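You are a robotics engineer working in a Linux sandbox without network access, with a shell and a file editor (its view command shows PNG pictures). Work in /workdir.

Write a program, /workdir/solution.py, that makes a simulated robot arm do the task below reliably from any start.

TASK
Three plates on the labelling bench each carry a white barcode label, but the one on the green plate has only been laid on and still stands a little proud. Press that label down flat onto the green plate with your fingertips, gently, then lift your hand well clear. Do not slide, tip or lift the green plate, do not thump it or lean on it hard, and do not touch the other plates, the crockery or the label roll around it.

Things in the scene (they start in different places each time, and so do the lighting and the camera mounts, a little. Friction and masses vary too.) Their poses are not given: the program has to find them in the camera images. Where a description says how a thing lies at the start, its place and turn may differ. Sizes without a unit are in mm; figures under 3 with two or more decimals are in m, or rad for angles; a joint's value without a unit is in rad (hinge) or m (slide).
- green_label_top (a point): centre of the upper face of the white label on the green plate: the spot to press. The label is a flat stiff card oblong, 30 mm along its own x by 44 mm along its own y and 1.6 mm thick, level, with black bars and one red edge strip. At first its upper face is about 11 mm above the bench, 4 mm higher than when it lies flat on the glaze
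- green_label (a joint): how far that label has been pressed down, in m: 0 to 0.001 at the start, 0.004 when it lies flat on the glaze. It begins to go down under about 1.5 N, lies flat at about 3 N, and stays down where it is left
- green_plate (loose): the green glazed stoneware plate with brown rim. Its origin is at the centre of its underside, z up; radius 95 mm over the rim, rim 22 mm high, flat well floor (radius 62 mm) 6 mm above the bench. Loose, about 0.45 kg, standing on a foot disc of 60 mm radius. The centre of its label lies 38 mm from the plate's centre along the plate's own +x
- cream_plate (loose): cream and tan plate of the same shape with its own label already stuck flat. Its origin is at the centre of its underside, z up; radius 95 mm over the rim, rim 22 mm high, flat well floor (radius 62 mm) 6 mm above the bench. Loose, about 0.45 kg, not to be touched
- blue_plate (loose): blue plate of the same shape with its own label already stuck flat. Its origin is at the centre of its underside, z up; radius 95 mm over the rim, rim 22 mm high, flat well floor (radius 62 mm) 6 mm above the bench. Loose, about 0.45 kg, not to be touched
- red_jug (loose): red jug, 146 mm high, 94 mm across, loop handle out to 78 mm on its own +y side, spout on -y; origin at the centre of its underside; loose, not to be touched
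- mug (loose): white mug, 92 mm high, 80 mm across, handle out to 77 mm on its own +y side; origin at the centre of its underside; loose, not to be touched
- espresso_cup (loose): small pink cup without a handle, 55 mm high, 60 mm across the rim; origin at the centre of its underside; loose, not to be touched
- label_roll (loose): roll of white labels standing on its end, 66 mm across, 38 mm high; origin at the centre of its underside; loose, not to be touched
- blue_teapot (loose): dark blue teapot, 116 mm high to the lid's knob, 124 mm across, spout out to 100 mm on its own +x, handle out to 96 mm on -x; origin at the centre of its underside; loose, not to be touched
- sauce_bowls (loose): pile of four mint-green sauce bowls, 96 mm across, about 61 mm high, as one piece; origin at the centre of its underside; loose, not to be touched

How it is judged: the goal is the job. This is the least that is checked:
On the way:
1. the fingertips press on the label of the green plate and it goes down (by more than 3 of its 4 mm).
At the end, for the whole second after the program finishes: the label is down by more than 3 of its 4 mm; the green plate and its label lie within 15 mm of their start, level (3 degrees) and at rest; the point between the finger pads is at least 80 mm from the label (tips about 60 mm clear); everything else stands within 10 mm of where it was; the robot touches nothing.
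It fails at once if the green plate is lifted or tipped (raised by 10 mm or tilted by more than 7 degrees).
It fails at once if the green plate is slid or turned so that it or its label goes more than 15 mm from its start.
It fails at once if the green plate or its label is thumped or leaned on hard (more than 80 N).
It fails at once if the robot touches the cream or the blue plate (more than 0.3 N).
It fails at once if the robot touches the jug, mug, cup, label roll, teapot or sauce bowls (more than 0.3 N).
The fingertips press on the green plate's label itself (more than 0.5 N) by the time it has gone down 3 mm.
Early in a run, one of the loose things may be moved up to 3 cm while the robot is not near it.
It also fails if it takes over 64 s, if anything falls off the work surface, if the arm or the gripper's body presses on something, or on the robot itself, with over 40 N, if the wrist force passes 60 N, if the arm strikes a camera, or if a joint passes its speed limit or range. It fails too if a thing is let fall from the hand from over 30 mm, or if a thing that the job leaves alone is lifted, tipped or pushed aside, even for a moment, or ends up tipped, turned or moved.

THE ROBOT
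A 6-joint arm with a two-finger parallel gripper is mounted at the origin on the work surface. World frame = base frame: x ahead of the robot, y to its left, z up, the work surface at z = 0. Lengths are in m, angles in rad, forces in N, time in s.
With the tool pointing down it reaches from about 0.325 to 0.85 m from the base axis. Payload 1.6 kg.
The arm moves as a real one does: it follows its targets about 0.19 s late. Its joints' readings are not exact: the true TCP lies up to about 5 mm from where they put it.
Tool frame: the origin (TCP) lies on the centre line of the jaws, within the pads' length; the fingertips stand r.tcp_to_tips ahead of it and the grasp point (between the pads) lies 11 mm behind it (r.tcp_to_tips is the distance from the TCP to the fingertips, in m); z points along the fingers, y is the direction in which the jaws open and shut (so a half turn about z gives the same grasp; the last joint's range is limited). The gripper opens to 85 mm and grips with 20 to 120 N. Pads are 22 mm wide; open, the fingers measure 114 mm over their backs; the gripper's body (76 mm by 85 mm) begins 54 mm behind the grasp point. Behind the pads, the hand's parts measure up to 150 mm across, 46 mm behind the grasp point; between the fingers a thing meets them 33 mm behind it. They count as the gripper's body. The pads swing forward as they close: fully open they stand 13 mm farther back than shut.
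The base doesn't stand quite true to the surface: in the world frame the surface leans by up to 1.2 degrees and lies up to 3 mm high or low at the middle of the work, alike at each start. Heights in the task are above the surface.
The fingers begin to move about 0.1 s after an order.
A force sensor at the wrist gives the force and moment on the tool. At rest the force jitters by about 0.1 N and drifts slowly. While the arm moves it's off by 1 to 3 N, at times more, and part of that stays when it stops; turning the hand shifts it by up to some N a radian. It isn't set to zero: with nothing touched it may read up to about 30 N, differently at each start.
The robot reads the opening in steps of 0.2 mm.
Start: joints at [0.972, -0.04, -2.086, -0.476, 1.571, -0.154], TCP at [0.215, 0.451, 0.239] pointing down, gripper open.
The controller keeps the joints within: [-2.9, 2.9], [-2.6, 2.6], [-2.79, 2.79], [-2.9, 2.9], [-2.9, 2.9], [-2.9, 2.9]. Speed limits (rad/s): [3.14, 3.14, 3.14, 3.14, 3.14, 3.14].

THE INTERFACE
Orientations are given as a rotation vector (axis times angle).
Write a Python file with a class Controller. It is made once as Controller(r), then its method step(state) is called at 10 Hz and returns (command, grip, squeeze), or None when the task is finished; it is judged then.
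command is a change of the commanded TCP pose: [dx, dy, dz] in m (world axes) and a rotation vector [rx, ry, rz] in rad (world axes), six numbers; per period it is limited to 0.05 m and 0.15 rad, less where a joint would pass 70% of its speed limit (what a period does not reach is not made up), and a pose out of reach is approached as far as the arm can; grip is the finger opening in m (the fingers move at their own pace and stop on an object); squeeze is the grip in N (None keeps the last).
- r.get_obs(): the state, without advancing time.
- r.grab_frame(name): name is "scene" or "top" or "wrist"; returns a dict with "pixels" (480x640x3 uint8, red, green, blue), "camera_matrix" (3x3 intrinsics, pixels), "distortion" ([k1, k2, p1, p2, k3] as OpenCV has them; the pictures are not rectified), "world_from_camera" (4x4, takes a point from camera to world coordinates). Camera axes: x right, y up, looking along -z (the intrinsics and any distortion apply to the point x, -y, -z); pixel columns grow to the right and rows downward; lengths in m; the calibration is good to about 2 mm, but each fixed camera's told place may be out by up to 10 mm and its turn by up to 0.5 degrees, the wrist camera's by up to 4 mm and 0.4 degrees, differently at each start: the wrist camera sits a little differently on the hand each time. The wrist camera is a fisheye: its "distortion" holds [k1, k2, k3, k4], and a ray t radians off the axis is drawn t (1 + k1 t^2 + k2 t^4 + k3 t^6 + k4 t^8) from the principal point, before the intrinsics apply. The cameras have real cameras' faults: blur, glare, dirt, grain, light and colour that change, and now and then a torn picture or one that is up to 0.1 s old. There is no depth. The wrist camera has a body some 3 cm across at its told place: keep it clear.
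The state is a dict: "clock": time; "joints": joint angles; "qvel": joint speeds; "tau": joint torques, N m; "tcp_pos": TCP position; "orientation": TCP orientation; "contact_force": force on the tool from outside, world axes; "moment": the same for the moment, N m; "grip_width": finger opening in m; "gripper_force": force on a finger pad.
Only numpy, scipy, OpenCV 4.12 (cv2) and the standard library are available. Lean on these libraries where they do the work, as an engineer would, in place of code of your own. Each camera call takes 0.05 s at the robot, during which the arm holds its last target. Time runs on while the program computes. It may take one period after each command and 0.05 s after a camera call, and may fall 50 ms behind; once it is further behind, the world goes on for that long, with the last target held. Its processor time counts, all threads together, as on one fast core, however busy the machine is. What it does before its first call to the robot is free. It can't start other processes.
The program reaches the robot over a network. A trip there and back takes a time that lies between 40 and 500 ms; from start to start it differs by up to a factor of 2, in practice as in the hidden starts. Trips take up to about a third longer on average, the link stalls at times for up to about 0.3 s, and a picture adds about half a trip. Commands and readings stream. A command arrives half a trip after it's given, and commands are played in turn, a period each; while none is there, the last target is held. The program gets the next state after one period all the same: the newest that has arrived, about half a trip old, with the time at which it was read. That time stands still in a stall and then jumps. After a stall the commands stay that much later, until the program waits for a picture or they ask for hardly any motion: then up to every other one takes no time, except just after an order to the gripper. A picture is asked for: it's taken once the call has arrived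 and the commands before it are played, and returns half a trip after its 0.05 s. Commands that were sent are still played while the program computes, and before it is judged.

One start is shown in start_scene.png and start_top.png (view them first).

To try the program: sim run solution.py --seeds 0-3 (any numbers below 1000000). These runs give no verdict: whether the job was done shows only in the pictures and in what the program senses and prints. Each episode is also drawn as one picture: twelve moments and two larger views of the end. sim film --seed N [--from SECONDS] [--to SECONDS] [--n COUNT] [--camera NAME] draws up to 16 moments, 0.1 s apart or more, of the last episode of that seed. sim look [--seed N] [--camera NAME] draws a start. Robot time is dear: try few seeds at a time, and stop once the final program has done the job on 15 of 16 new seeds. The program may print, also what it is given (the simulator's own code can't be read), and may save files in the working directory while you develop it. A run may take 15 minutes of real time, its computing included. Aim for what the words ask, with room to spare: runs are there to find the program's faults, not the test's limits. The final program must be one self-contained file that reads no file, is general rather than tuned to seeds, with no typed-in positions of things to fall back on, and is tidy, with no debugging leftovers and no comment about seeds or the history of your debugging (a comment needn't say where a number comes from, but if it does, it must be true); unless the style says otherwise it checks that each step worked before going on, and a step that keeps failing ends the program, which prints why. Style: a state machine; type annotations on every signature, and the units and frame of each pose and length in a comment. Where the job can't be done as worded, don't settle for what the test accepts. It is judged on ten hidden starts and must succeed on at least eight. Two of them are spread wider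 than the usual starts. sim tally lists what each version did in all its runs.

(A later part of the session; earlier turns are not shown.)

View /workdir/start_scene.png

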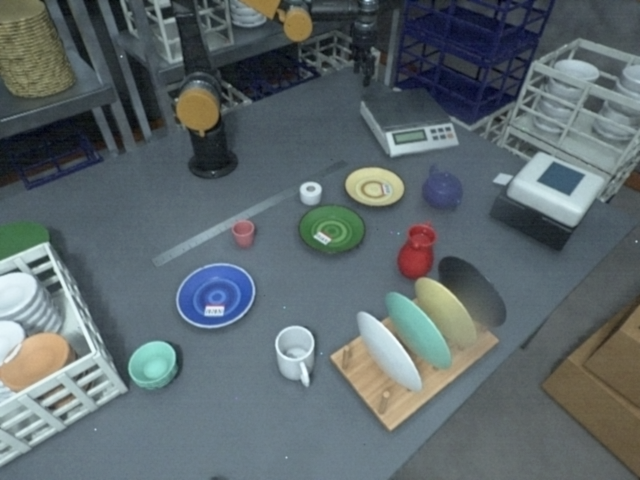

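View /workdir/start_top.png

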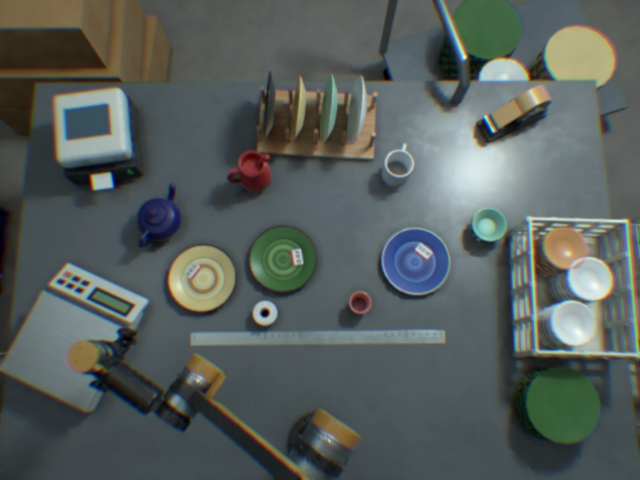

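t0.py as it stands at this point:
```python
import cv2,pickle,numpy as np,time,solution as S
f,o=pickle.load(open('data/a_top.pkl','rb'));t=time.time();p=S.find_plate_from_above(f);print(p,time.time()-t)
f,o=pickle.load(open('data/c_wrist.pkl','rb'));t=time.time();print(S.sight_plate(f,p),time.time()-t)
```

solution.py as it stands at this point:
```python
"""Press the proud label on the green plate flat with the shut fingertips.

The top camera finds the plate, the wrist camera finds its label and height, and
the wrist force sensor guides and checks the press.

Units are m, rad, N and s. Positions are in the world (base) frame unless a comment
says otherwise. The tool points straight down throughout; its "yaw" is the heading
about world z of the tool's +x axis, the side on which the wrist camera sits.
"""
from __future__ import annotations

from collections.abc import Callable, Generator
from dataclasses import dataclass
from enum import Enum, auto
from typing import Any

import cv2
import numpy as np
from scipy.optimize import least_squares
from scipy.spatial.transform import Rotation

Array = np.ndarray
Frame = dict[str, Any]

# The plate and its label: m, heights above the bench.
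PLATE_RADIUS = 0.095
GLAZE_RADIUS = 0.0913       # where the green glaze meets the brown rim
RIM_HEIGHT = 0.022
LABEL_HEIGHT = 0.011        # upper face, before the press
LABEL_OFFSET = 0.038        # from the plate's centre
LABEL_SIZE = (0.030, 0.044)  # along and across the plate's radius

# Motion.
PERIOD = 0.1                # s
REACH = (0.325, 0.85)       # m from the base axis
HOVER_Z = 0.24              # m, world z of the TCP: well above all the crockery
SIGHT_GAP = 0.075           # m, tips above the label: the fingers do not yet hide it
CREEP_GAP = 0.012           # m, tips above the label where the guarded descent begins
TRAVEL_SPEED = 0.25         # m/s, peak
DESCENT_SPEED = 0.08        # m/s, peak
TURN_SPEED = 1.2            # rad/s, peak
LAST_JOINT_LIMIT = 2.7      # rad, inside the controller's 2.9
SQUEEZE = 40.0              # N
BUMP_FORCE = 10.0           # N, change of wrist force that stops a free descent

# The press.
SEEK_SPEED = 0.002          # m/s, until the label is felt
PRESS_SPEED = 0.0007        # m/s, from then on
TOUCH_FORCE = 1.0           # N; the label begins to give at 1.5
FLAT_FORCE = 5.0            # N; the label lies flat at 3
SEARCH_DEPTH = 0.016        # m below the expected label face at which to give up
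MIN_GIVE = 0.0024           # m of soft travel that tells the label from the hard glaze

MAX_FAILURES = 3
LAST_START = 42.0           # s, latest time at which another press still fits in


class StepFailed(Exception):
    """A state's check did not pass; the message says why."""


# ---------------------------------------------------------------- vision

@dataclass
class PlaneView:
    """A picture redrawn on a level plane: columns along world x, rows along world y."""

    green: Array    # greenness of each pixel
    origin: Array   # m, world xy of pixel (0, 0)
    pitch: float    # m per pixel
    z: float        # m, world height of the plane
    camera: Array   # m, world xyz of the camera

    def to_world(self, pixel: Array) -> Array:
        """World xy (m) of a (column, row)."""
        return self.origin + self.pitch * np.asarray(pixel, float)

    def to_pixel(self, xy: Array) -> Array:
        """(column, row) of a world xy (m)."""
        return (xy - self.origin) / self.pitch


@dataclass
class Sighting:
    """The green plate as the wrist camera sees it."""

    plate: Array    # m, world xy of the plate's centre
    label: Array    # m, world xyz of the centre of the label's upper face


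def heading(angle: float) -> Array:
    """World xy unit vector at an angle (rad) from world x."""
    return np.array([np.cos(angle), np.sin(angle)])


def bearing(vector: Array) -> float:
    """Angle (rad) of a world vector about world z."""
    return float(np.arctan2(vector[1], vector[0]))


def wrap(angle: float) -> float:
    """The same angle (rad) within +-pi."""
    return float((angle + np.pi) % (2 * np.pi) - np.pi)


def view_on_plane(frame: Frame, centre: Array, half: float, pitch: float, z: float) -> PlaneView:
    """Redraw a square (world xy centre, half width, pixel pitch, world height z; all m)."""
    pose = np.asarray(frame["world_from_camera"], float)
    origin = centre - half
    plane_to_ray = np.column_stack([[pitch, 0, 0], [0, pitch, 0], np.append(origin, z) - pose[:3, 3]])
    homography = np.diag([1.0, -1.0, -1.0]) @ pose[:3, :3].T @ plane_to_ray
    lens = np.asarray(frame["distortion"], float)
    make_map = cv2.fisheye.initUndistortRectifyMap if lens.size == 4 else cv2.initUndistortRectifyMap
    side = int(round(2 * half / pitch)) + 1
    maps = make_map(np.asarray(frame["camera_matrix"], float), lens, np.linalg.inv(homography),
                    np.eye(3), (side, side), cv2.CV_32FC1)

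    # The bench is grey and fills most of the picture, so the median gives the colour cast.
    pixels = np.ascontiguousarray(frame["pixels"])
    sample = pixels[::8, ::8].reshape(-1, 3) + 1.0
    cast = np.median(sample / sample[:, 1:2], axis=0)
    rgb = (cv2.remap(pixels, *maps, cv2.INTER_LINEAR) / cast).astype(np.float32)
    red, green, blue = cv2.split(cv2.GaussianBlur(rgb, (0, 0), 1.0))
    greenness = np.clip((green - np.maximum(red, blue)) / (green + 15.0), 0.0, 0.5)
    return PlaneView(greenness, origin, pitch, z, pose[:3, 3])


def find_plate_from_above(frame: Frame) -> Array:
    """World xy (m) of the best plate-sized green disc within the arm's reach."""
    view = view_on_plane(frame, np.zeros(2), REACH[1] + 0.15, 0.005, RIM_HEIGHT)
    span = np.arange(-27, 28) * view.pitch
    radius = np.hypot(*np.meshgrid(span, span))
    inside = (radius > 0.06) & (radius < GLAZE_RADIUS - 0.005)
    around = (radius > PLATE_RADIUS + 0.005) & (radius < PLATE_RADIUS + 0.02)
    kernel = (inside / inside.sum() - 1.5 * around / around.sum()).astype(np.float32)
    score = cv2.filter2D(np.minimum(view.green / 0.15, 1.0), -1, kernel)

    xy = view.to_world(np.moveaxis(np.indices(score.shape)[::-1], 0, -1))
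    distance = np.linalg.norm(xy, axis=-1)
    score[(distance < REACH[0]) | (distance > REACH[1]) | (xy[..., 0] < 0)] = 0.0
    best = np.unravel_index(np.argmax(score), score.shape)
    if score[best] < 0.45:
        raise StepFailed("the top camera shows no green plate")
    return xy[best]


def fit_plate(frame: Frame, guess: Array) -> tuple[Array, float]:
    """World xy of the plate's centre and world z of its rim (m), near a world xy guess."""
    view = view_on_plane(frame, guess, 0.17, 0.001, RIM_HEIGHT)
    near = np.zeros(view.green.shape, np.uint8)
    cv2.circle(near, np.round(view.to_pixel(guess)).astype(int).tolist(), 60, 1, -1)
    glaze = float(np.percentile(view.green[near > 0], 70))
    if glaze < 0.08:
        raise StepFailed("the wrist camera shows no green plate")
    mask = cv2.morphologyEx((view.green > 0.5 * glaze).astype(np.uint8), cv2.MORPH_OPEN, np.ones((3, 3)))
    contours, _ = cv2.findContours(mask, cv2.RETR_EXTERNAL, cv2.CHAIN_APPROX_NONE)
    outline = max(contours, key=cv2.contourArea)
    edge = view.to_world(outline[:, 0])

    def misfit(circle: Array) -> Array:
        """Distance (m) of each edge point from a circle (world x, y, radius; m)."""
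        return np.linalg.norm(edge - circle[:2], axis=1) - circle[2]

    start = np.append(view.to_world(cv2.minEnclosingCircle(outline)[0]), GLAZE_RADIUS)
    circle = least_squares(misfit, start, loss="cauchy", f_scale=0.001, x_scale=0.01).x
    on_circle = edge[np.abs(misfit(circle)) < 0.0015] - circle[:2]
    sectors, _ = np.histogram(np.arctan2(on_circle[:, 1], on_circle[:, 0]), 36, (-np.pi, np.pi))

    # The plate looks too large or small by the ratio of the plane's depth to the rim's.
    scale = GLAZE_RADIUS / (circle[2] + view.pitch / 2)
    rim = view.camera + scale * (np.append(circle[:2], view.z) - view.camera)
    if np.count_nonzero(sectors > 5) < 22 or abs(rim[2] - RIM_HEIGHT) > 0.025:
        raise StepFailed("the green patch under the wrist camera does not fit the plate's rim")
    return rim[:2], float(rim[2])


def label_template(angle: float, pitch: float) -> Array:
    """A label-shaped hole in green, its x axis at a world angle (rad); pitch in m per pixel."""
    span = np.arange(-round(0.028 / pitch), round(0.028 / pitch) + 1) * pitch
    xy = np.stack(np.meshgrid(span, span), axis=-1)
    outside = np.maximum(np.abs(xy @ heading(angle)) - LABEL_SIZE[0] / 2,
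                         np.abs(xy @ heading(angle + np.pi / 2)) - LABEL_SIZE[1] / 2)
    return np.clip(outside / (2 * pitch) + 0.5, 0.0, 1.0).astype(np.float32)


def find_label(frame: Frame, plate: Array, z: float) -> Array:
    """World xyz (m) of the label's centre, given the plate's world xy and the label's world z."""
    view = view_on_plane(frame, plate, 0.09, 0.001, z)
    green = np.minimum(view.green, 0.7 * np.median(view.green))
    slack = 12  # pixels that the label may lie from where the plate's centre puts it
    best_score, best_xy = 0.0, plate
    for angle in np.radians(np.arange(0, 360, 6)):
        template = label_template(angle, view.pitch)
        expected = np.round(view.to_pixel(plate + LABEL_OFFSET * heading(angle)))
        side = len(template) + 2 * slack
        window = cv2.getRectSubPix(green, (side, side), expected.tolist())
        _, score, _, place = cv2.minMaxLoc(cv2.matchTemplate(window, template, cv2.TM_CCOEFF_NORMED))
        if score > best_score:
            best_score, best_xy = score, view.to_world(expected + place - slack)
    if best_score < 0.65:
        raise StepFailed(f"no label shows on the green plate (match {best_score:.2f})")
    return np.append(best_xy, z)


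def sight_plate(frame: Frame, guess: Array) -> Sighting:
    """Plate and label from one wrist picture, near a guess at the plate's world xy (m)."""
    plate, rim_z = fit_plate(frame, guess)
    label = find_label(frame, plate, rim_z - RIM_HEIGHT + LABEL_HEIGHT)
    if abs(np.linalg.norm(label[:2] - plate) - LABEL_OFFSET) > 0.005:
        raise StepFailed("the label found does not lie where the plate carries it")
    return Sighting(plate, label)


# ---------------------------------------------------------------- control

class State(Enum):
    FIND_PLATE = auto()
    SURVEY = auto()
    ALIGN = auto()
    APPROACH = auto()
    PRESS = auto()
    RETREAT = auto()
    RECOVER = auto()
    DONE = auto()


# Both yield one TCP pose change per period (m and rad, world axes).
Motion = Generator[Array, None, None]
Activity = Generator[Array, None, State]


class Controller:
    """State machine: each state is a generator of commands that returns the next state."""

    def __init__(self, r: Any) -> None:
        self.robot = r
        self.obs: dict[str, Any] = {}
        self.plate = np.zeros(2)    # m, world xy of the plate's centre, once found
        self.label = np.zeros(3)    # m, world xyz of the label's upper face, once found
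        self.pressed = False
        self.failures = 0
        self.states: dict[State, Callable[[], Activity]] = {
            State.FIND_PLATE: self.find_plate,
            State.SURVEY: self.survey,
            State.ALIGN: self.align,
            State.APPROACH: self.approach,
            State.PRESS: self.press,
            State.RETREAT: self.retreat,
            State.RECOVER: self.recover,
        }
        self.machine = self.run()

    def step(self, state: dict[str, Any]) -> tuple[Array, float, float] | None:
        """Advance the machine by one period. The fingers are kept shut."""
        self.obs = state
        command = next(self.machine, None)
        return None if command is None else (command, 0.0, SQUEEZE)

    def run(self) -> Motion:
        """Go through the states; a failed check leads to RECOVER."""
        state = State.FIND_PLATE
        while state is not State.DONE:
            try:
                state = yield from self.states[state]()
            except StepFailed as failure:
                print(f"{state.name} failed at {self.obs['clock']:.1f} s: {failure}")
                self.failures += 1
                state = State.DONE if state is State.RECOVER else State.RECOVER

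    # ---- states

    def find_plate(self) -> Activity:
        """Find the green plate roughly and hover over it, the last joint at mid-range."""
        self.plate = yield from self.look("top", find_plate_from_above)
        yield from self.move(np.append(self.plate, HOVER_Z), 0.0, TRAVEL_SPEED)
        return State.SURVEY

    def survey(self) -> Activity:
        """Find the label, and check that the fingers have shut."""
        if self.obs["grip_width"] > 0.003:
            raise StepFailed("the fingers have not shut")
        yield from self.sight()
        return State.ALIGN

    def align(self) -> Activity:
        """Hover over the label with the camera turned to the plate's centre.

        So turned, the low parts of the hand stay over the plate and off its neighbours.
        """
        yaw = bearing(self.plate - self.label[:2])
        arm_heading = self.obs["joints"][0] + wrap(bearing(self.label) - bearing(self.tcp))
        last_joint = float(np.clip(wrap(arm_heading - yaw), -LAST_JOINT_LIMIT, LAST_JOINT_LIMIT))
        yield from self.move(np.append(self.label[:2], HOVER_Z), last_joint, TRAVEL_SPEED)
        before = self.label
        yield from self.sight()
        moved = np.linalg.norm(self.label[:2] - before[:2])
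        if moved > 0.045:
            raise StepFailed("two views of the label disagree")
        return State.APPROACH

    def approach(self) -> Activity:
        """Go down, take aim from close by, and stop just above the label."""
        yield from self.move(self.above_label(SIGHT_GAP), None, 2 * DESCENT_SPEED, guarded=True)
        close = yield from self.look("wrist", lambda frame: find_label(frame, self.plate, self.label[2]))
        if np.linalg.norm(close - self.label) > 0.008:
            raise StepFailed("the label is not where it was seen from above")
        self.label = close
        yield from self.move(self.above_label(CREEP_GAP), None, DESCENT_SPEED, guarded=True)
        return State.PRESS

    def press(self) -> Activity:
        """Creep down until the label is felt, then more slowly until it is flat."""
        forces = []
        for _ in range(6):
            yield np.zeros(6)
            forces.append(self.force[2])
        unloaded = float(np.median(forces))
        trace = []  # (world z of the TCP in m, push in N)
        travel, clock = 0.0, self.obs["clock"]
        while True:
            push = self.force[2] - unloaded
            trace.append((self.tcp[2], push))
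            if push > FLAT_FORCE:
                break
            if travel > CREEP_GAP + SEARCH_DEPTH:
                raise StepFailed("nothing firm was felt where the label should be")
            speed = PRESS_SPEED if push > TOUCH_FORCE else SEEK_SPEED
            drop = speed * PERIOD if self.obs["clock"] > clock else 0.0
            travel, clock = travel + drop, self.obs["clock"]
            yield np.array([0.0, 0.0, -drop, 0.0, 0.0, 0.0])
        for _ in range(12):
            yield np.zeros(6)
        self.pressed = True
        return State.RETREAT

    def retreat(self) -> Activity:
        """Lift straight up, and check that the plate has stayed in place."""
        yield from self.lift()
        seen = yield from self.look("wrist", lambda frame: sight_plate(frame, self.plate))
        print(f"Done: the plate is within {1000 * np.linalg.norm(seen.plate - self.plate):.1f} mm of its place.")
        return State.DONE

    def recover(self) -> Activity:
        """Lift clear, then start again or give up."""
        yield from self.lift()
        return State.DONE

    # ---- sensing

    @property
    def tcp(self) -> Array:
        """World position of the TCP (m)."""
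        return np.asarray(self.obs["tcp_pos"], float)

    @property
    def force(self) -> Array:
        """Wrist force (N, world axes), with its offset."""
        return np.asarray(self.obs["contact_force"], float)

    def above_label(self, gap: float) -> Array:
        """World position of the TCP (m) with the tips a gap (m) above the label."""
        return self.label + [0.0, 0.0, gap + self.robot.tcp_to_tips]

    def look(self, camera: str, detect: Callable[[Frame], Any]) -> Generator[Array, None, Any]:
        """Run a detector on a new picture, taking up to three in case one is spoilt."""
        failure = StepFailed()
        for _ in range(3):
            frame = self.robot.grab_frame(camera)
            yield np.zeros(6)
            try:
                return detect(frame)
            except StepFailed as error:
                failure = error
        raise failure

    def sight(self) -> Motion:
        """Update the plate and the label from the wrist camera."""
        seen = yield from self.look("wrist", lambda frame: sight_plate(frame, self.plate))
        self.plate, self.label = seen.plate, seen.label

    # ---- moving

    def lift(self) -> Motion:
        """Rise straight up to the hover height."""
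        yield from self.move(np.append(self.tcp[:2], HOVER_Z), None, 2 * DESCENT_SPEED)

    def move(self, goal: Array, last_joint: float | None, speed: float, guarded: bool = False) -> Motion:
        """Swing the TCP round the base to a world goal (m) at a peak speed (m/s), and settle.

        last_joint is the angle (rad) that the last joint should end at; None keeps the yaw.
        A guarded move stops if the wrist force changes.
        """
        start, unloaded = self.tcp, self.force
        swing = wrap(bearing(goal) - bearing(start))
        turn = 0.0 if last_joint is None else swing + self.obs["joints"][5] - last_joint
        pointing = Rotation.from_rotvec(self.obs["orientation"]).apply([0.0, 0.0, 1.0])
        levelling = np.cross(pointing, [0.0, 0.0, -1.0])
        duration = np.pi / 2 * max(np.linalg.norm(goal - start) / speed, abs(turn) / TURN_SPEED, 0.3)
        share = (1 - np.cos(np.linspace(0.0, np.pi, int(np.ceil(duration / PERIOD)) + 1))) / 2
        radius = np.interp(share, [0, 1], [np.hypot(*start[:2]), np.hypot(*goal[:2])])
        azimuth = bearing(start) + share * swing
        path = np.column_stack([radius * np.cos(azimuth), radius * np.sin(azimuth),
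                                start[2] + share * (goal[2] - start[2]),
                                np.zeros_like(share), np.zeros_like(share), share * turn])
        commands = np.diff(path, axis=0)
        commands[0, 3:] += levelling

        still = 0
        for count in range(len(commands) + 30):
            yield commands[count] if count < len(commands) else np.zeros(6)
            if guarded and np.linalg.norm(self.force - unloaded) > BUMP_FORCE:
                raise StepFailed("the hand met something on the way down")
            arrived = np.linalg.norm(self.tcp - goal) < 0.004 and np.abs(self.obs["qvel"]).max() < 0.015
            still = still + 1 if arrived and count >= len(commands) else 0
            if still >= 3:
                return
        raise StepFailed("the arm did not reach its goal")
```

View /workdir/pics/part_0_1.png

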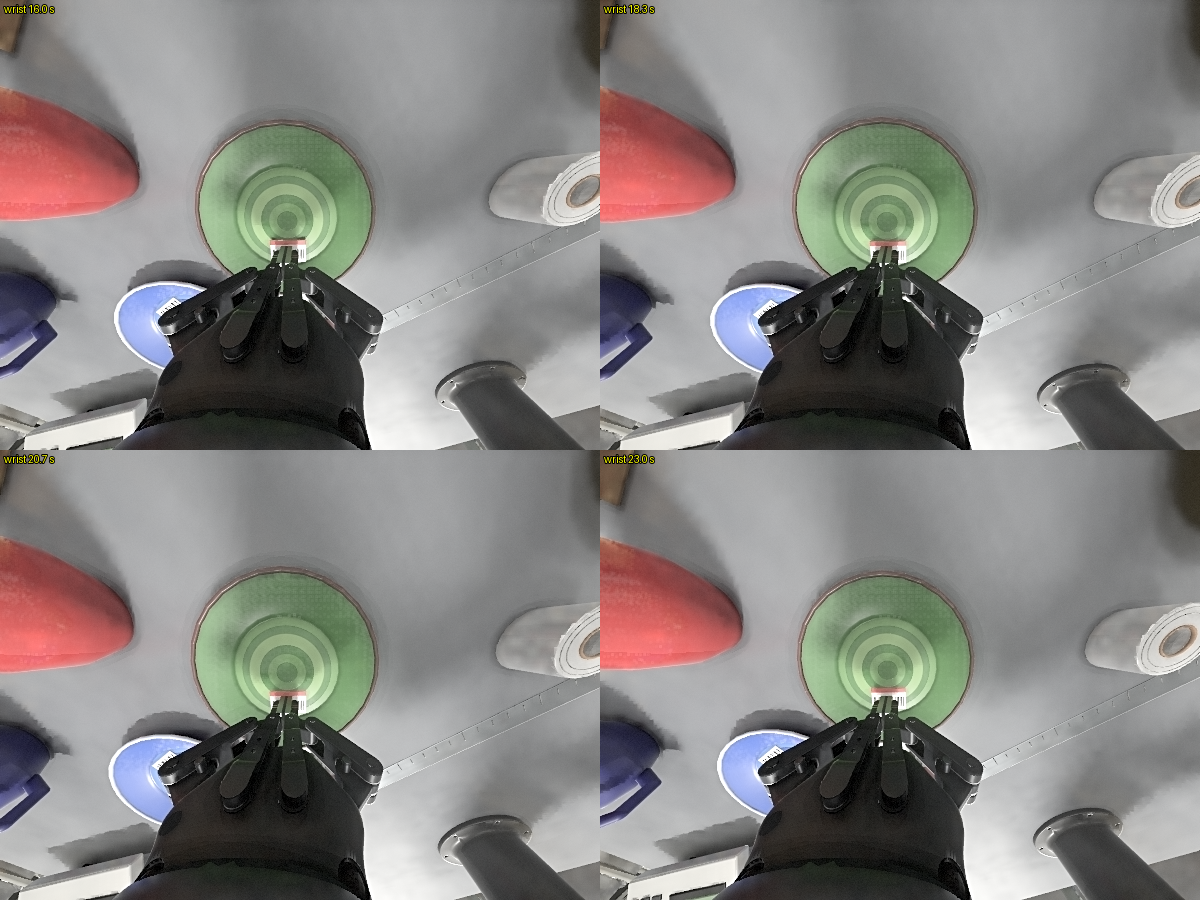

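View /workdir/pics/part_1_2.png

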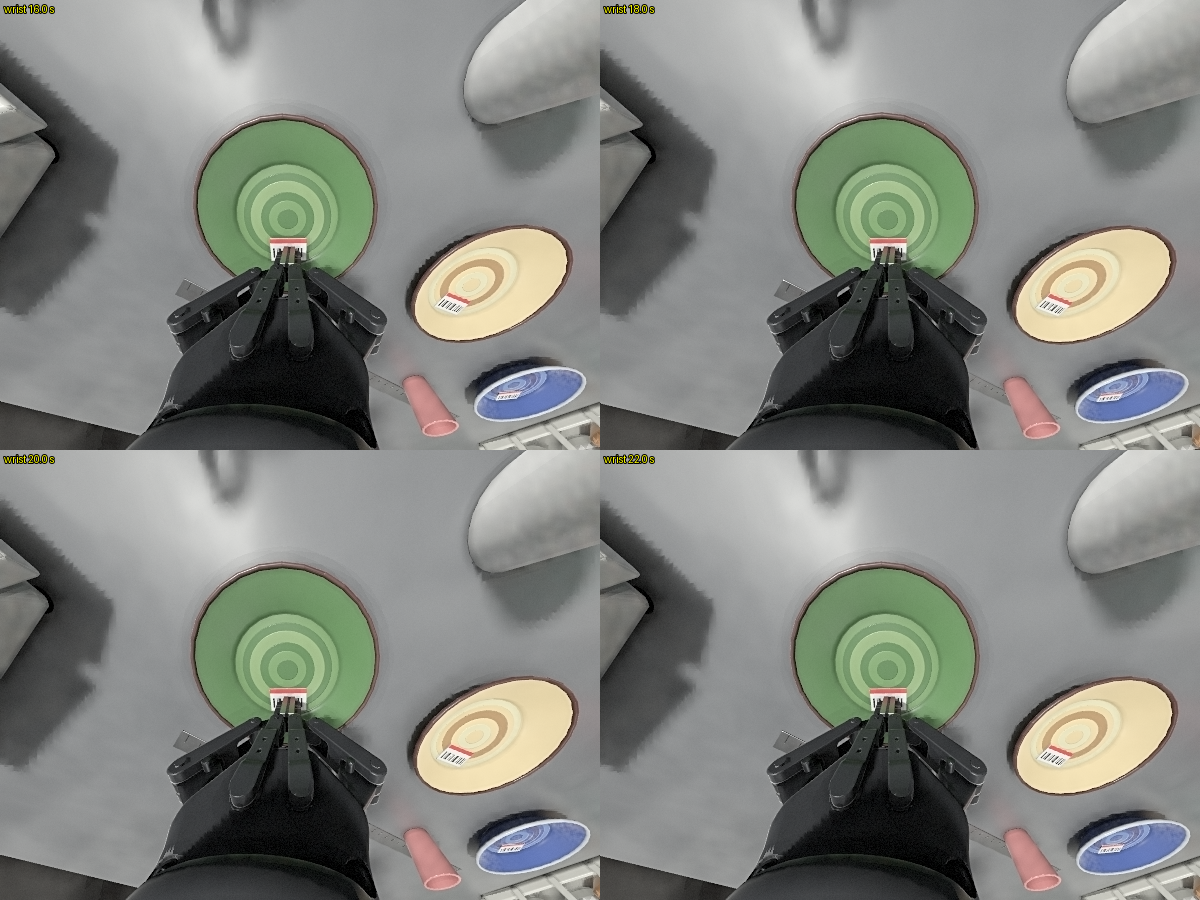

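```bash
cd /workdir; cat > ed.py <<'E'
s=open('solution.py').read()
def rep(a,b):
    global s
    assert s.count(a)==1,a
    s=s.replace(a,b)
rep("GLAZE_RADIUS = 0.0913 ","GLAZE_RADIUS = 0.090  ")
rep("CREEP_GAP = 0.012 ","CREEP_GAP = 0.013 ")
rep("""BUMP_FORCE = 10.0           # N, change of wrist force that stops a free descent
""","""BUMP_FORCE = 12.0           # N, unexpected change of wrist force that stops a descent
""")
rep("""SEARCH_DEPTH = 0.016        # m below the expected label face at which to give up
MIN_GIVE = 0.0024           # m of soft travel that tells the label from the hard glaze

MAX_FAILURES = 3
LAST_START = 42.0           # s, latest time at which another press still fits in
""","""STOP_RISE = 2.0             # N gained within STOP_TRAVEL: a hard stop
STOP_TRAVEL = 0.0005        # m
SEARCH_DEPTH = 0.016        # m below the expected label face at which to give up
MIN_GIVE = 0.002            # m of soft travel that tells the label from the hard glaze

# Retries.
SURVEY_TURNS = (0.0, 1.3, -1.3)  # rad, last joint at each try: another view, other glare
LAST_RESTART = 35.0         # s, latest time at which another try still fits in
PRESS_DEADLINE = 56.0       # s, leaves time to lift clear
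""")
a=s.index("    # ---- states");b=s.index("    # ---- sensing")
s=s[:a]+'''    # ---- states

    def find_plate(self) -> Activity:
        """Find the green plate roughly, with the arm out of the top camera's way."""
        if self.failures:
            yield from self.move(self.home, 0.0, TRAVEL_SPEED)
        else:
            self.home = self.tcp
        self.plate = yield from self.look("top", find_plate_from_above)
        return State.SURVEY

    def survey(self) -> Activity:
        """Hover over the plate, check that the fingers have shut, and find the label."""
        yield from self.move(np.append(self.plate, HOVER_Z), SURVEY_TURNS[self.failures], TRAVEL_SPEED)
        if self.obs["grip_width"] > 0.003:
            raise StepFailed("the fingers have not shut")
        seen = yield from self.sight()
        self.plate, self.label = seen.plate, seen.label
        return State.ALIGN

    def align(self) -> Activity:
        """Hover over the label with the camera turned to the plate's centre.

        So turned, the low parts of the hand stay over the plate and off its neighbours.
        """
        yaw = bearing(self.plate - self.label[:2])
        arm_heading = self.obs["joints"][0] + wrap(bearing(self.label) - bearing(self.tcp))
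        last_joint = float(np.clip(wrap(arm_heading - yaw), -LAST_JOINT_LIMIT, LAST_JOINT_LIMIT))
        yield from self.move(np.append(self.label[:2], HOVER_Z), last_joint, TRAVEL_SPEED)
        seen = yield from self.sight()
        shift = np.linalg.norm(seen.label[:2] - self.label[:2])
        self.plate, self.label = seen.plate, seen.label
        if shift > 0.016:
            raise StepFailed("the label is not where it was first seen")
        return State.APPROACH

    def approach(self) -> Activity:
        """Go down, take aim from close by, and stop just above the label."""
        yield from self.move(self.above_label(SIGHT_GAP), None, LIFT_SPEED, guarded=True)
        close = yield from self.look("wrist", lambda frame: find_label(frame, self.plate, self.label[2]))
        if np.linalg.norm(close - self.label) > 0.008:
            raise StepFailed("the label is not where it was seen from above")
        self.label = close
        yield from self.move(self.above_label(CREEP_GAP), None, DESCENT_SPEED, guarded=True)
        return State.PRESS

    def press(self) -> Activity:
        """Creep down to the label, press it to a hard stop, and check that it gave way first."""
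        unloaded = yield from self.hold(6)
        heights, pushes = [self.tcp[2]], [0.0]  # m, world z of the TCP; N, upward force on the tips
        travel, clock = 0.0, -np.inf
        while not is_flat(np.array(heights), np.array(pushes)):
            if np.linalg.norm(self.force - unloaded) > BUMP_FORCE:
                raise StepFailed("the fingertips met something that is not the label")
            if travel > CREEP_GAP + SEARCH_DEPTH:
                raise StepFailed("nothing firm was felt where the label should be")
            if clock > PRESS_DEADLINE:
                raise StepFailed("time ran out during the press")
            speed = PRESS_SPEED if pushes[-1] > TOUCH_FORCE else SEEK_SPEED
            drop = speed * PERIOD if self.obs["clock"] > clock else 0.0  # wait while the link stalls
            travel, clock = travel + drop, self.obs["clock"]
            yield vertical(-drop)
            heights.append(self.tcp[2])
            pushes.append(self.force[2] - unloaded[2])

        loaded = yield from self.hold(8)
        give = np.array(heights)[np.array(pushes) < TOUCH_FORCE][-1] - self.tcp[2]
        if give < MIN_GIVE:
            raise StepFailed(f"the fingertips met a hard stop after only {1000 * give:.1f} mm of give")
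        print(f"The label went down {1000 * give:.1f} mm to a hard stop, held at {loaded[2] - unloaded[2]:.1f} N.")
        self.pressed = True
        return State.RETREAT

    def retreat(self) -> Activity:
        """Lift straight up, and check that the plate has stayed in place."""
        yield from self.lift()
        seen = yield from self.sight()
        shift = np.linalg.norm(seen.plate - self.plate)
        if shift > 0.005:
            raise StepFailed(f"the plate has shifted by {1000 * shift:.0f} mm")
        print(f"Done: the hand is clear and the plate is seen {1000 * shift:.1f} mm from its place.")
        return State.DONE

    def recover(self) -> Activity:
        """Back off and lift clear, then try again or stop."""
        for _ in range(5):
            yield vertical(0.004)
        yield from self.hold(12)
        yield from self.lift()
        if self.pressed:
            print("Stopping: the label is pressed, but the final check did not pass.")
        elif self.failures >= len(SURVEY_TURNS):
            print(f"Giving up after {self.failures} failed tries.")
        elif self.obs["clock"] > LAST_RESTART:
            print("Giving up: there is no time for another try.")
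        else:
            return State.SURVEY if self.label.any() else State.FIND_PLATE
        return State.DONE

'''+s[b:]
rep('''    def sight(self) -> Motion:
        """Update the plate and the label from the wrist camera."""
        seen = yield from self.look("wrist", lambda frame: sight_plate(frame, self.plate))
        self.plate, self.label = seen.plate, seen.label

    # ---- moving
''','''    def sight(self) -> Generator[Array, None, Sighting]:
        """The plate and its label as the wrist camera sees them now."""
        return (yield from self.look("wrist", lambda frame: sight_plate(frame, self.plate)))

    # ---- moving

    def hold(self, periods: int) -> Generator[Array, None, Array]:
        """Keep still, and return the median wrist force (N, world axes) meanwhile."""
        forces = []
        for _ in range(periods):
            yield np.zeros(6)
            forces.append(self.force)
        return np.median(forces, axis=0)
''')
rep("None, 2 * DESCENT_SPEED)","None, LIFT_SPEED)")
rep("DESCENT_SPEED = 0.08        # m/s, peak\n","LIFT_SPEED = 0.16           # m/s, peak, up or down well above the plate\nDESCENT_SPEED = 0.06        # m/s, peak, close to the plate\n")
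rep('''        self.plate = np.zeros(2) ''','''        self.home = np.zeros(3)     # m, world position of the TCP at the start
        self.plate = np.zeros(2) ''')
rep('''class Controller:
''','''def vertical(rise: float) -> Array:
    """The command that moves the TCP by a rise (m) along world z."""
    return np.array([0.0, 0.0, rise, 0.0, 0.0, 0.0])


def is_flat(heights: Array, pushes: Array) -> bool:
    """Whether a record of TCP heights (m, world z) and pushes (N) ends on a firm, hard stop."""
    earlier = pushes[heights > heights[-1] + STOP_TRAVEL]
    rise = pushes[-1] - (earlier[-1] if earlier.size else 0.0)
    return bool(pushes[-1] > FLAT_FORCE and rise > STOP_RISE)


class Controller:
''')
open('solution.py','w').write(s)
E
python3 ed.py; cat solution.py tail.txt > dev.py
cat > t1.py <<'E'
import cv2,pickle,numpy as np,time,solution as S
f,o=pickle.load(open('data/a_top.pkl','rb'))
for n in [f'pics/look_{i}.png' for i in range(1,7)]+['start_top.png']:
    f['pixels']=cv2.imread(n)[...,::-1].copy()
    v=S.view_on_plane(f,np.zeros(2),1.0,.005,.022)
    p=S.find_plate_from_above(f); px=v.to_pixel(p).round().astype(int)
    print(n,p,np.median(v.green[px[1]-14:px[1]+14,px[0]-14:px[0]+14]))
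E
python3 t1.py; sim run dev.py --seeds 3-6
```

```text
pics/look_1.png [0.5  0.11] 0.23842523
pics/look_2.png [0.445 0.305] 0.21929152
pics/look_3.png [0.62 0.06] 0.22884552
pics/look_4.png [0.65  0.195] 0.23907638
pics/look_5.png [ 0.415 -0.17 ] 0.23386502
pics/look_6.png [ 0.55 -0.25] 0.23987201
start_top.png [0.485 0.12 ] 0.23579636
seed 3: ran (32.07 s, 0.1 s of it while the program computed)
  peaks (forces smoothed over 0.04 s; joint_speed as a share of its limit): {'wrist_N': 7.08, 'joint_speed': 0.35}
  printed:
    The label went down 3.5 mm to a hard stop, held at 6.5 N.
    Done: the hand is clear and the plate is seen 0.1 mm from its place.
    log 3
seed 4: ran (32.52 s)
  peaks (forces smoothed over 0.04 s; joint_speed as a share of its limit): {'wrist_N': 7.21, 'joint_speed': 0.37}
  printed:
    The label went down 3.3 mm to a hard stop, held at 6.6 N.
    Done: the hand is clear and the plate is seen 0.1 mm from its place.
    log 4
seed 5: ran (33.97 s)
  peaks (forces smoothed over 0.04 s; joint_speed as a share of its limit): {'wrist_N': 7.95, 'joint_speed': 0.37}
  printed:
    The label went down 3.5 mm to a hard stop, held at 7.2 N.
    Done: the hand is clear and the plate is seen 0.5 mm from its place.
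    log 2
seed 6: ran (35.49 s, 0.05 s of it while the program computed)
  peaks (forces smoothed over 0.04 s; joint_speed as a share of its limit): {'wrist_N': 7.27, 'joint_speed': 0.34}
  printed:
    The label went down 3.8 mm to a hard stop, held at 6.6 N.
    Done: the hand is clear and the plate is seen 0.4 mm from its place.
    log 5
seed 3 drawn, picture: /workdir/pics/film_7_3.png
seed 4 drawn, picture: /workdir/pics/film_7_4.png
seed 5 drawn, picture: /workdir/pics/film_7_5.png
seed 6 drawn, picture: /workdir/pics/film_7_6.png
4 run
```

```bash
cd /workdir; cat > an.py <<'E'
import pickle,sys,numpy as np,cv2,re
src=open('solution.py').read().replace("    if best_score < 0.65","    SC.append(round(best_score,2))\n    if best_score < 0.65").replace("    if np.count_nonzero(sectors","    SC.append(int(np.count_nonzero(sectors>5)))\n    if np.count_nonzero(sectors").replace("    if score[best] <","    SC.append(round(float(score[best]),2))\n    if score[best] <")+"\nSC=[]\n"
open('sx.py','w').write(src); import sx as S
rows=[]
for k in range(int(sys.argv[1]),int(sys.argv[2])+1):
    L=pickle.load(open(f'data/run{k:03d}.pkl','rb'));S.SC.clear();row=[]
    P=[o for o in L['obs'] if o[2]=='press'];l=P[0][4]
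    F=np.array([o[0]['contact_force'][2] for o in P]);F-=np.median(F[:6]);Z=np.array([o[0]['tcp_pos'][2] for o in P])-.008-l[2]
    i=np.where(F<1)[0][-1]
    for n,j,f,p,lb in L['frames']:
        try:
            if n=='top':S.find_plate_from_above(f)
            elif L['obs'][j][2]=='approach' and L['obs'][j][0]['tcp_pos'][2]<.15:S.find_label(f,p,lb[2])
            else:S.sight_plate(f,p)
        except S.StepFailed as e:S.SC.append(str(e))
        if n=='wrist':row.append(cv2.resize(f['pixels'][60:400,120:500,::-1],None,fx=.8,fy=.8))
    print(k,'end %.1f'%L['obs'][-1][0]['clock'],'label',l.round(3),'q6 %.2f'%P[0][0]['joints'][5],'touch %.1f'%(Z[i]*1e3),'free F %.1f %.1f'%(F[:i-2].min(),F[:i-2].max()),S.SC)
    rows.append(np.hstack(row[-4:]))
cv2.imwrite('m.png',np.vstack(rows))
E
python3 an.py 2 5; sim film --seed 3 --from 24 --to 26 --n 1 --camera wrist;sim film --seed 4 --from 5 --to 28 --n 6 --camera scene
```

View /workdir/m.png

View /workdir/pics/film_7_5.png

```text
2 end 32.3 label [ 0.432 -0.204  0.004] q6 2.72 touch 3.0 free F -0.2 0.5 [0.98, 32, 0.91, 36, 0.94, 0.92, 36, 0.97]
3 end 30.4 label [0.57  0.089 0.011] q6 0.71 touch -0.7 free F -0.3 0.3 [0.98, 36, 0.92, 36, 0.94, 0.93, 36, 0.96]
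4 end 30.9 label [0.663 0.23  0.008] q6 2.52 touch 3.3 free F -0.3 0.4 [1.0, 32, 0.92, 36, 0.95, 0.94, 36, 0.97]
5 end 33.9 label [ 0.57  -0.236  0.008] q6 1.08 touch -2.0 free F -0.3 0.5 [0.99, 34, 0.91, 36, 0.93, 0.93, 36, 0.96]
picture: /workdir/pics/part_2_3.png
picture: /workdir/pics/part_3_4.png
```

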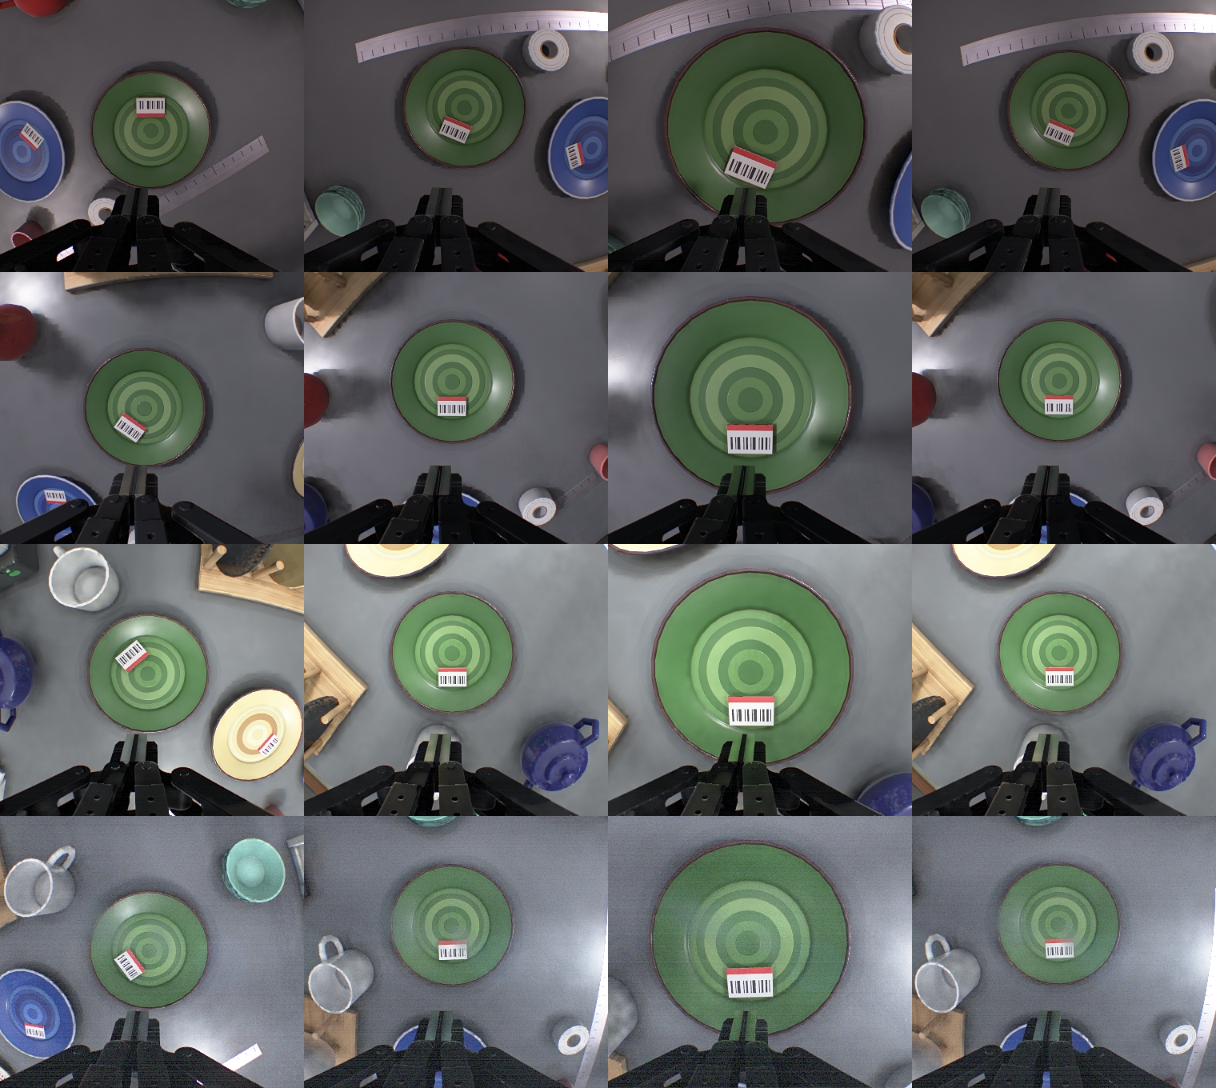

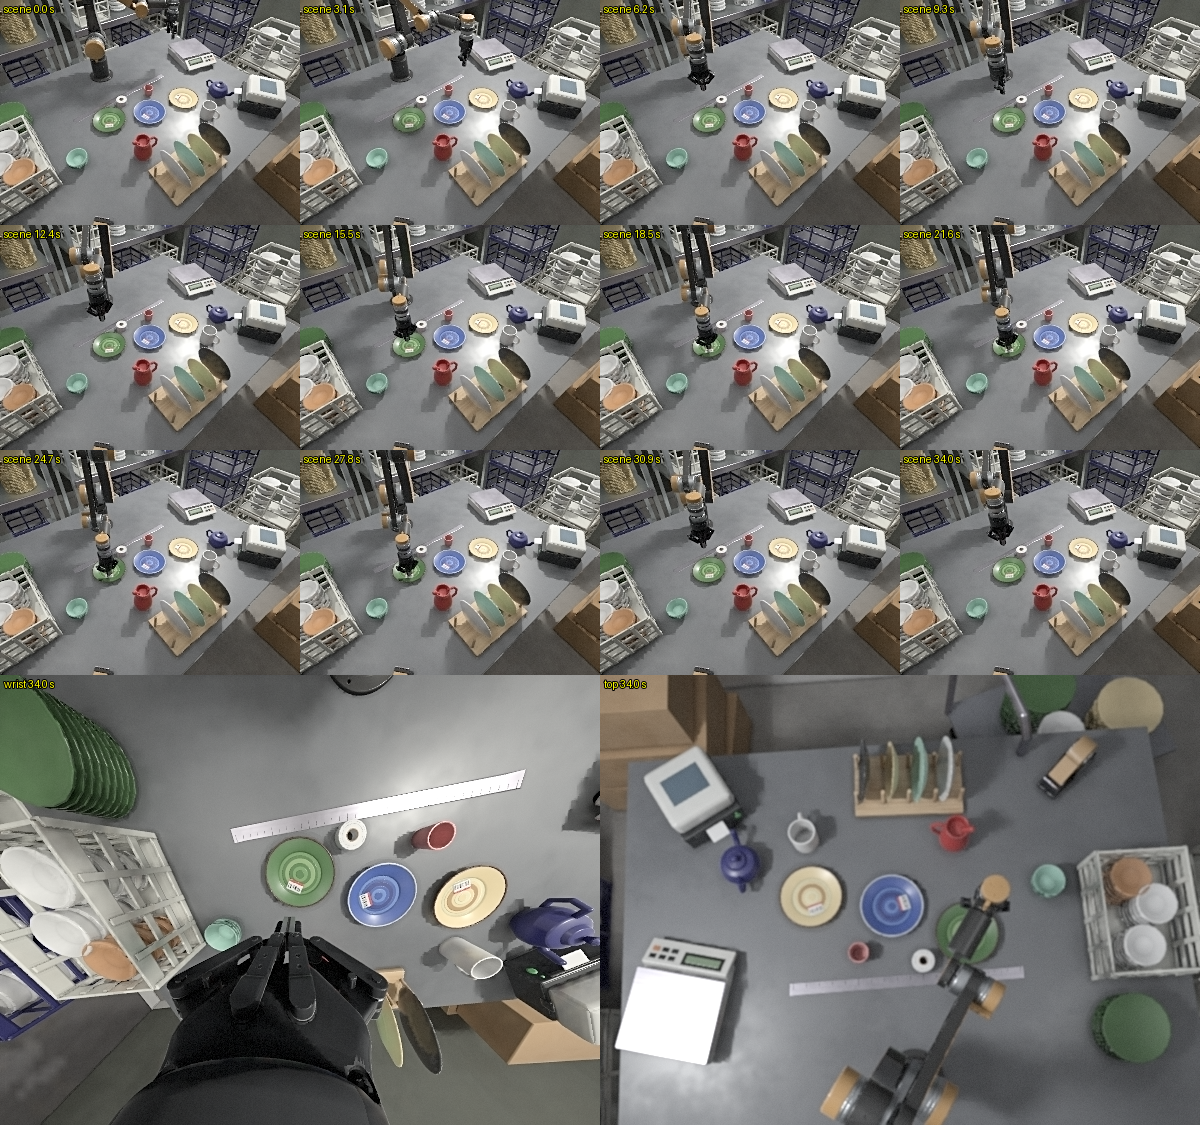

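```bash
cd /workdir; cat > t2.py <<'E'
import pickle,numpy as np,cv2,sx as S
rng=np.random.default_rng(0)
def proj(f,p):
    T=f['world_from_camera'];P=((p-T[:3,3])@T[:3,:3]*[1,-1,-1]).reshape(1,1,3)
    fn=cv2.fisheye.projectPoints if len(f['distortion'])==4 else cv2.projectPoints
    return fn(P,np.zeros(3),np.zeros(3),f['camera_matrix'],f['distortion'])[0].ravel()
Y,X=np.mgrid[:480,:640]
def glare(f,uv,s,a):
    g=dict(f);lin=(f['pixels']/255.)**2.2+a*np.exp(-((X-uv[0])**2+(Y-uv[1])**2)/2/s/s)[...,None]
    g['pixels']=(np.clip(lin,0,1)**(1/2.2)*255).astype('u1');return g
res={}
for k in range(6):
    L=pickle.load(open(f'data/run{k:03d}.pkl','rb'))
    f=L['frames'][0][2];p=S.find_plate_from_above(f);uv=proj(f,np.append(p,.02))
    g=dict(f);g['pixels']=cv2.circle(f['pixels'].copy(),uv.astype(int).tolist(),45,(90,90,95),-1);S.SC.clear()
    try:print('decoy',S.find_plate_from_above(g))
    except S.StepFailed:pass
    print('decoy score',S.SC)
    n,j,w,pl,lb=L['frames'][2];ref=S.sight_plate(w,pl)
    for a in(.05,.15,.4):
      for t in range(5):
        try:e='ok' if np.linalg.norm(S.find_plate_from_above(glare(f,uv+rng.normal(0,15,2),40,a))-p)<.02 else 'WRONG'
        except S.StepFailed:e='fail'
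        res.setdefault(('top',a),[]).append(e)
        try:
            d=S.sight_plate(glare(w,proj(w,ref.label)+rng.normal(0,25,2),rng.uniform(12,45),a),pl).label-ref.label
            e='ok' if np.linalg.norm(d[:2])<.003 and abs(d[2])<.004 else 'off%s'%(d*1e3).round()
        except S.StepFailed as x:e=str(x)[:14]
        res.setdefault(('wrist',a),[]).append(e)
from collections import Counter
for k,v in res.items():print(k,Counter(v))
E
python3 t2.py
```

```text
decoy score [0.39]
decoy [ 0.085 -0.63 ]
decoy score [0.59]
decoy [ 0.095 -0.645]
decoy score [0.48]
decoy score [0.38]
decoy score [0.45]
decoy [ 0.095 -0.66 ]
decoy score [0.46]
('top', 0.05) Counter({'ok': 30})
('wrist', 0.05) Counter({'ok': 30})
('top', 0.15) Counter({'ok': 25, 'WRONG': 5})
('wrist', 0.15) Counter({'ok': 28, 'no label shows': 2})
('top', 0.4) Counter({'fail': 14, 'WRONG': 14, 'ok': 2})
('wrist', 0.4) Counter({'ok': 26, 'the wrist came': 2, 'no label shows': 2})
```

```bash
cd /workdir; cat > ed2.py <<'E'
s=open('solution.py').read()
def rep(a,b):
    global s
    assert s.count(a)==1,a
    s=s.replace(a,b)
a=s.index("def find_plate_from_above");b=s.index("def fit_plate")
s=s[:a]+'''def disc_score(view: PlaneView) -> Array:
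    """How well a plate-sized green disc fits at each pixel, from 0 to 1."""
    extent = int(np.ceil((PLATE_RADIUS + 0.025) / view.pitch))
    span = np.arange(-extent, extent + 1) * view.pitch
    radius = np.hypot(*np.meshgrid(span, span))
    inside = (radius > 0.06) & (radius < GLAZE_RADIUS - 0.005)
    around = (radius > PLATE_RADIUS + 0.005) & (radius < PLATE_RADIUS + 0.02)
    kernel = (inside / inside.sum() - 1.5 * around / around.sum()).astype(np.float32)
    return np.maximum(cv2.filter2D(np.minimum(view.green / 0.12, 1.0), -1, kernel), 0.0)


def locate_plate(*frames: Frame) -> Array:
    """Rough world xy (m) of the green plate within reach, from the fixed cameras.

    Glare seldom spoils both views, and tall green things do not line up between them.
    """
    views = [view_on_plane(frame, np.zeros(2), REACH[1] + 0.15, 0.005, RIM_HEIGHT) for frame in frames]
    calibration_slack = np.ones((5, 5))
    score = sum(cv2.dilate(disc_score(view), calibration_slack) for view in views)
    xy = views[0].to_world(np.moveaxis(np.indices(score.shape)[::-1], 0, -1))
    distance = np.linalg.norm(xy, axis=-1)
    score[(distance < REACH[0]) | (distance > REACH[1]) | (xy[..., 0] < 0)] = 0.0
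    best = np.unravel_index(np.argmax(score), score.shape)
    if score[best] < 0.7:
        raise StepFailed("the fixed cameras show no green plate")
    return xy[best]


'''+s[b:]
rep('self.look("top", find_plate_from_above)','self.look(("top", "scene"), locate_plate)')
rep("out of the top camera's way","out of the cameras' way")
rep("The top camera finds the plate,","The fixed cameras find the plate,")
rep('''camera: str, detect: Callable[[Frame], Any])''','''cameras: tuple[str, ...], detect: Callable[..., Any])''')
rep("Run a detector on a new picture, taking up to three in case one is spoilt.","Run a detector on new pictures, up to three times in case one is spoilt.")
rep("frame = self.robot.grab_frame(camera)","frames = [self.robot.grab_frame(name) for name in cameras]")
rep("return detect(frame)","return detect(*frames)")
s=s.replace('self.look("wrist",','self.look(("wrist",),')
open('solution.py','w').write(s)
E
python3 ed2.py; cat solution.py tail.txt > dev.py
sed -i "s/            if n=='top':S.find_plate_from_above(f)/            if n=='top':ft=f\n            elif n=='scene':S.locate_plate(ft,f)/" an.py
cat solution.py - > fault.py <<'E'

_lp,_fl=locate_plate,find_label
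_n={'lp':0,'close':0}
def locate_plate(*f):
    _n['lp']+=1
    if _n['lp']<=3: raise StepFailed('injected')
    return _lp(*f)
def find_label(frame,plate,z):
    if frame['world_from_camera'][2][3]<.3:
        _n['close']+=1
        if _n['close']<=3: raise StepFailed('injected')
    return _fl(frame,plate,z)
E
cat tail.txt >> fault.py; sim run fault.py --seeds 7; sim run dev.py --seeds 8-9; python3 an.py 6 8
```

```bash
cd /workdir; python3 - <<'E'
src=open('t2.py').read().split("res={}")[0];exec(src)
from collections import Counter
res={}
for k in (6,7,8):
    L=pickle.load(open(f'data/run{k:03d}.pkl','rb'))
    fs=[L['frames'][0][2],L['frames'][1][2]];p=S.locate_plate(*fs);uv=[proj(f,np.append(p,.02)) for f in fs]
    print(p,L['obs'][-1][3])
    def blank(i):
        g=dict(fs[i]);g['pixels']=cv2.circle(g['pixels'].copy(),uv[i].astype(int).tolist(),50,(90,90,95),-1);return g
    for nm,pair in dict(notop=(blank(0),fs[1]),noscene=(fs[0],blank(1)),none=(blank(0),blank(1))).items():
        S.SC.clear()
        try:q=S.locate_plate(*pair)
        except S.StepFailed:q=None
        print(' ',nm,q,S.SC)
    for a in(.15,.4):
      for i in(0,1):
        for t in range(6):
            g=list(fs);g[i]=glare(fs[i],uv[i]+rng.normal(0,15,2),40,a)
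            try:e='ok' if np.linalg.norm(S.locate_plate(*g)-p)<.04 else 'WRONG'
            except S.StepFailed:e='fail'
            res.setdefault((i,a),[]).append(e)
for k,v in res.items():print(k,Counter(v))
E
```

```text
seed 7: ran (54.73 s)
  peaks (forces smoothed over 0.04 s; joint_speed as a share of its limit): {'wrist_N': 7.77, 'joint_speed': 0.38}
  printed:
    FIND_PLATE failed at 3.1 s: injected
    APPROACH failed at 23.2 s: injected
    The label went down 3.3 mm to a hard stop, held at 6.9 N.
    Done: the hand is clear and the plate is seen 0.5 mm from its place.
    log 6
seed 7 drawn, picture: /workdir/pics/film_8_7.png
1 run
seed 8: ran (36.02 s)
  peaks (forces smoothed over 0.04 s; joint_speed as a share of its limit): {'wrist_N': 7.24, 'joint_speed': 0.37}
  printed:
    The label went down 3.7 mm to a hard stop, held at 6.6 N.
    Done: the hand is clear and the plate is seen 0.2 mm from its place.
    log 8
seed 9: ran (37.32 s, 0.07 s of it while the program computed)
  peaks (forces smoothed over 0.04 s; joint_speed as a share of its limit): {'wrist_N': 7.78, 'joint_speed': 0.37}
  printed:
    The label went down 3.9 mm to a hard stop, held at 6.6 N.
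    Done: the hand is clear and the plate is seen 0.3 mm from its place.
    log 7
seed 8 drawn, picture: /workdir/pics/film_10_8.png
seed 9 drawn, picture: /workdir/pics/film_10_9.png
2 run
6 end 53.2 label [ 0.417 -0.229  0.007] q6 -0.82 touch -0.1 free F -0.4 0.2 [1.88, 1.88, 1.88, 1.88, 33, 0.9, 36, 0.92, 0.91, 0.9, 0.91, 36, 0.91, 36, 0.92, 0.91, 36, 0.94]
7 end 35.5 label [ 0.497 -0.263  0.006] q6 -1.20 touch 0.1 free F -0.2 0.4 [1.81, 32, 0.92, 36, 0.93, 0.92, 36, 0.95]
8 end 34.3 label [0.541 0.296 0.014] q6 -2.69 touch -0.5 free F -0.3 0.2 [1.79, 36, 0.91, 36, 0.93, 0.94, 36, 0.96]
```

```text
[ 0.45 -0.23] [ 0.45277913 -0.22307456]
  notop [ 0.44 -0.23] [0.91]
  noscene [ 0.45  -0.235] [0.97]
  none None [0.49]
[ 0.525 -0.25 ] [ 0.52934006 -0.24299988]
  notop [ 0.515 -0.25 ] [0.81]
  noscene [ 0.525 -0.25 ] [0.99]
  none None [0.53]
[0.515 0.285] [0.50443003 0.29628033]
  notop [0.515 0.28 ] [0.79]
  noscene [0.5   0.285] [1.0]
  none [ 0.    -0.625] [0.73]
(0, 0.15) Counter({'ok': 18})
(1, 0.15) Counter({'ok': 18})
(0, 0.4) Counter({'ok': 18})
(1, 0.4) Counter({'ok': 18})
```

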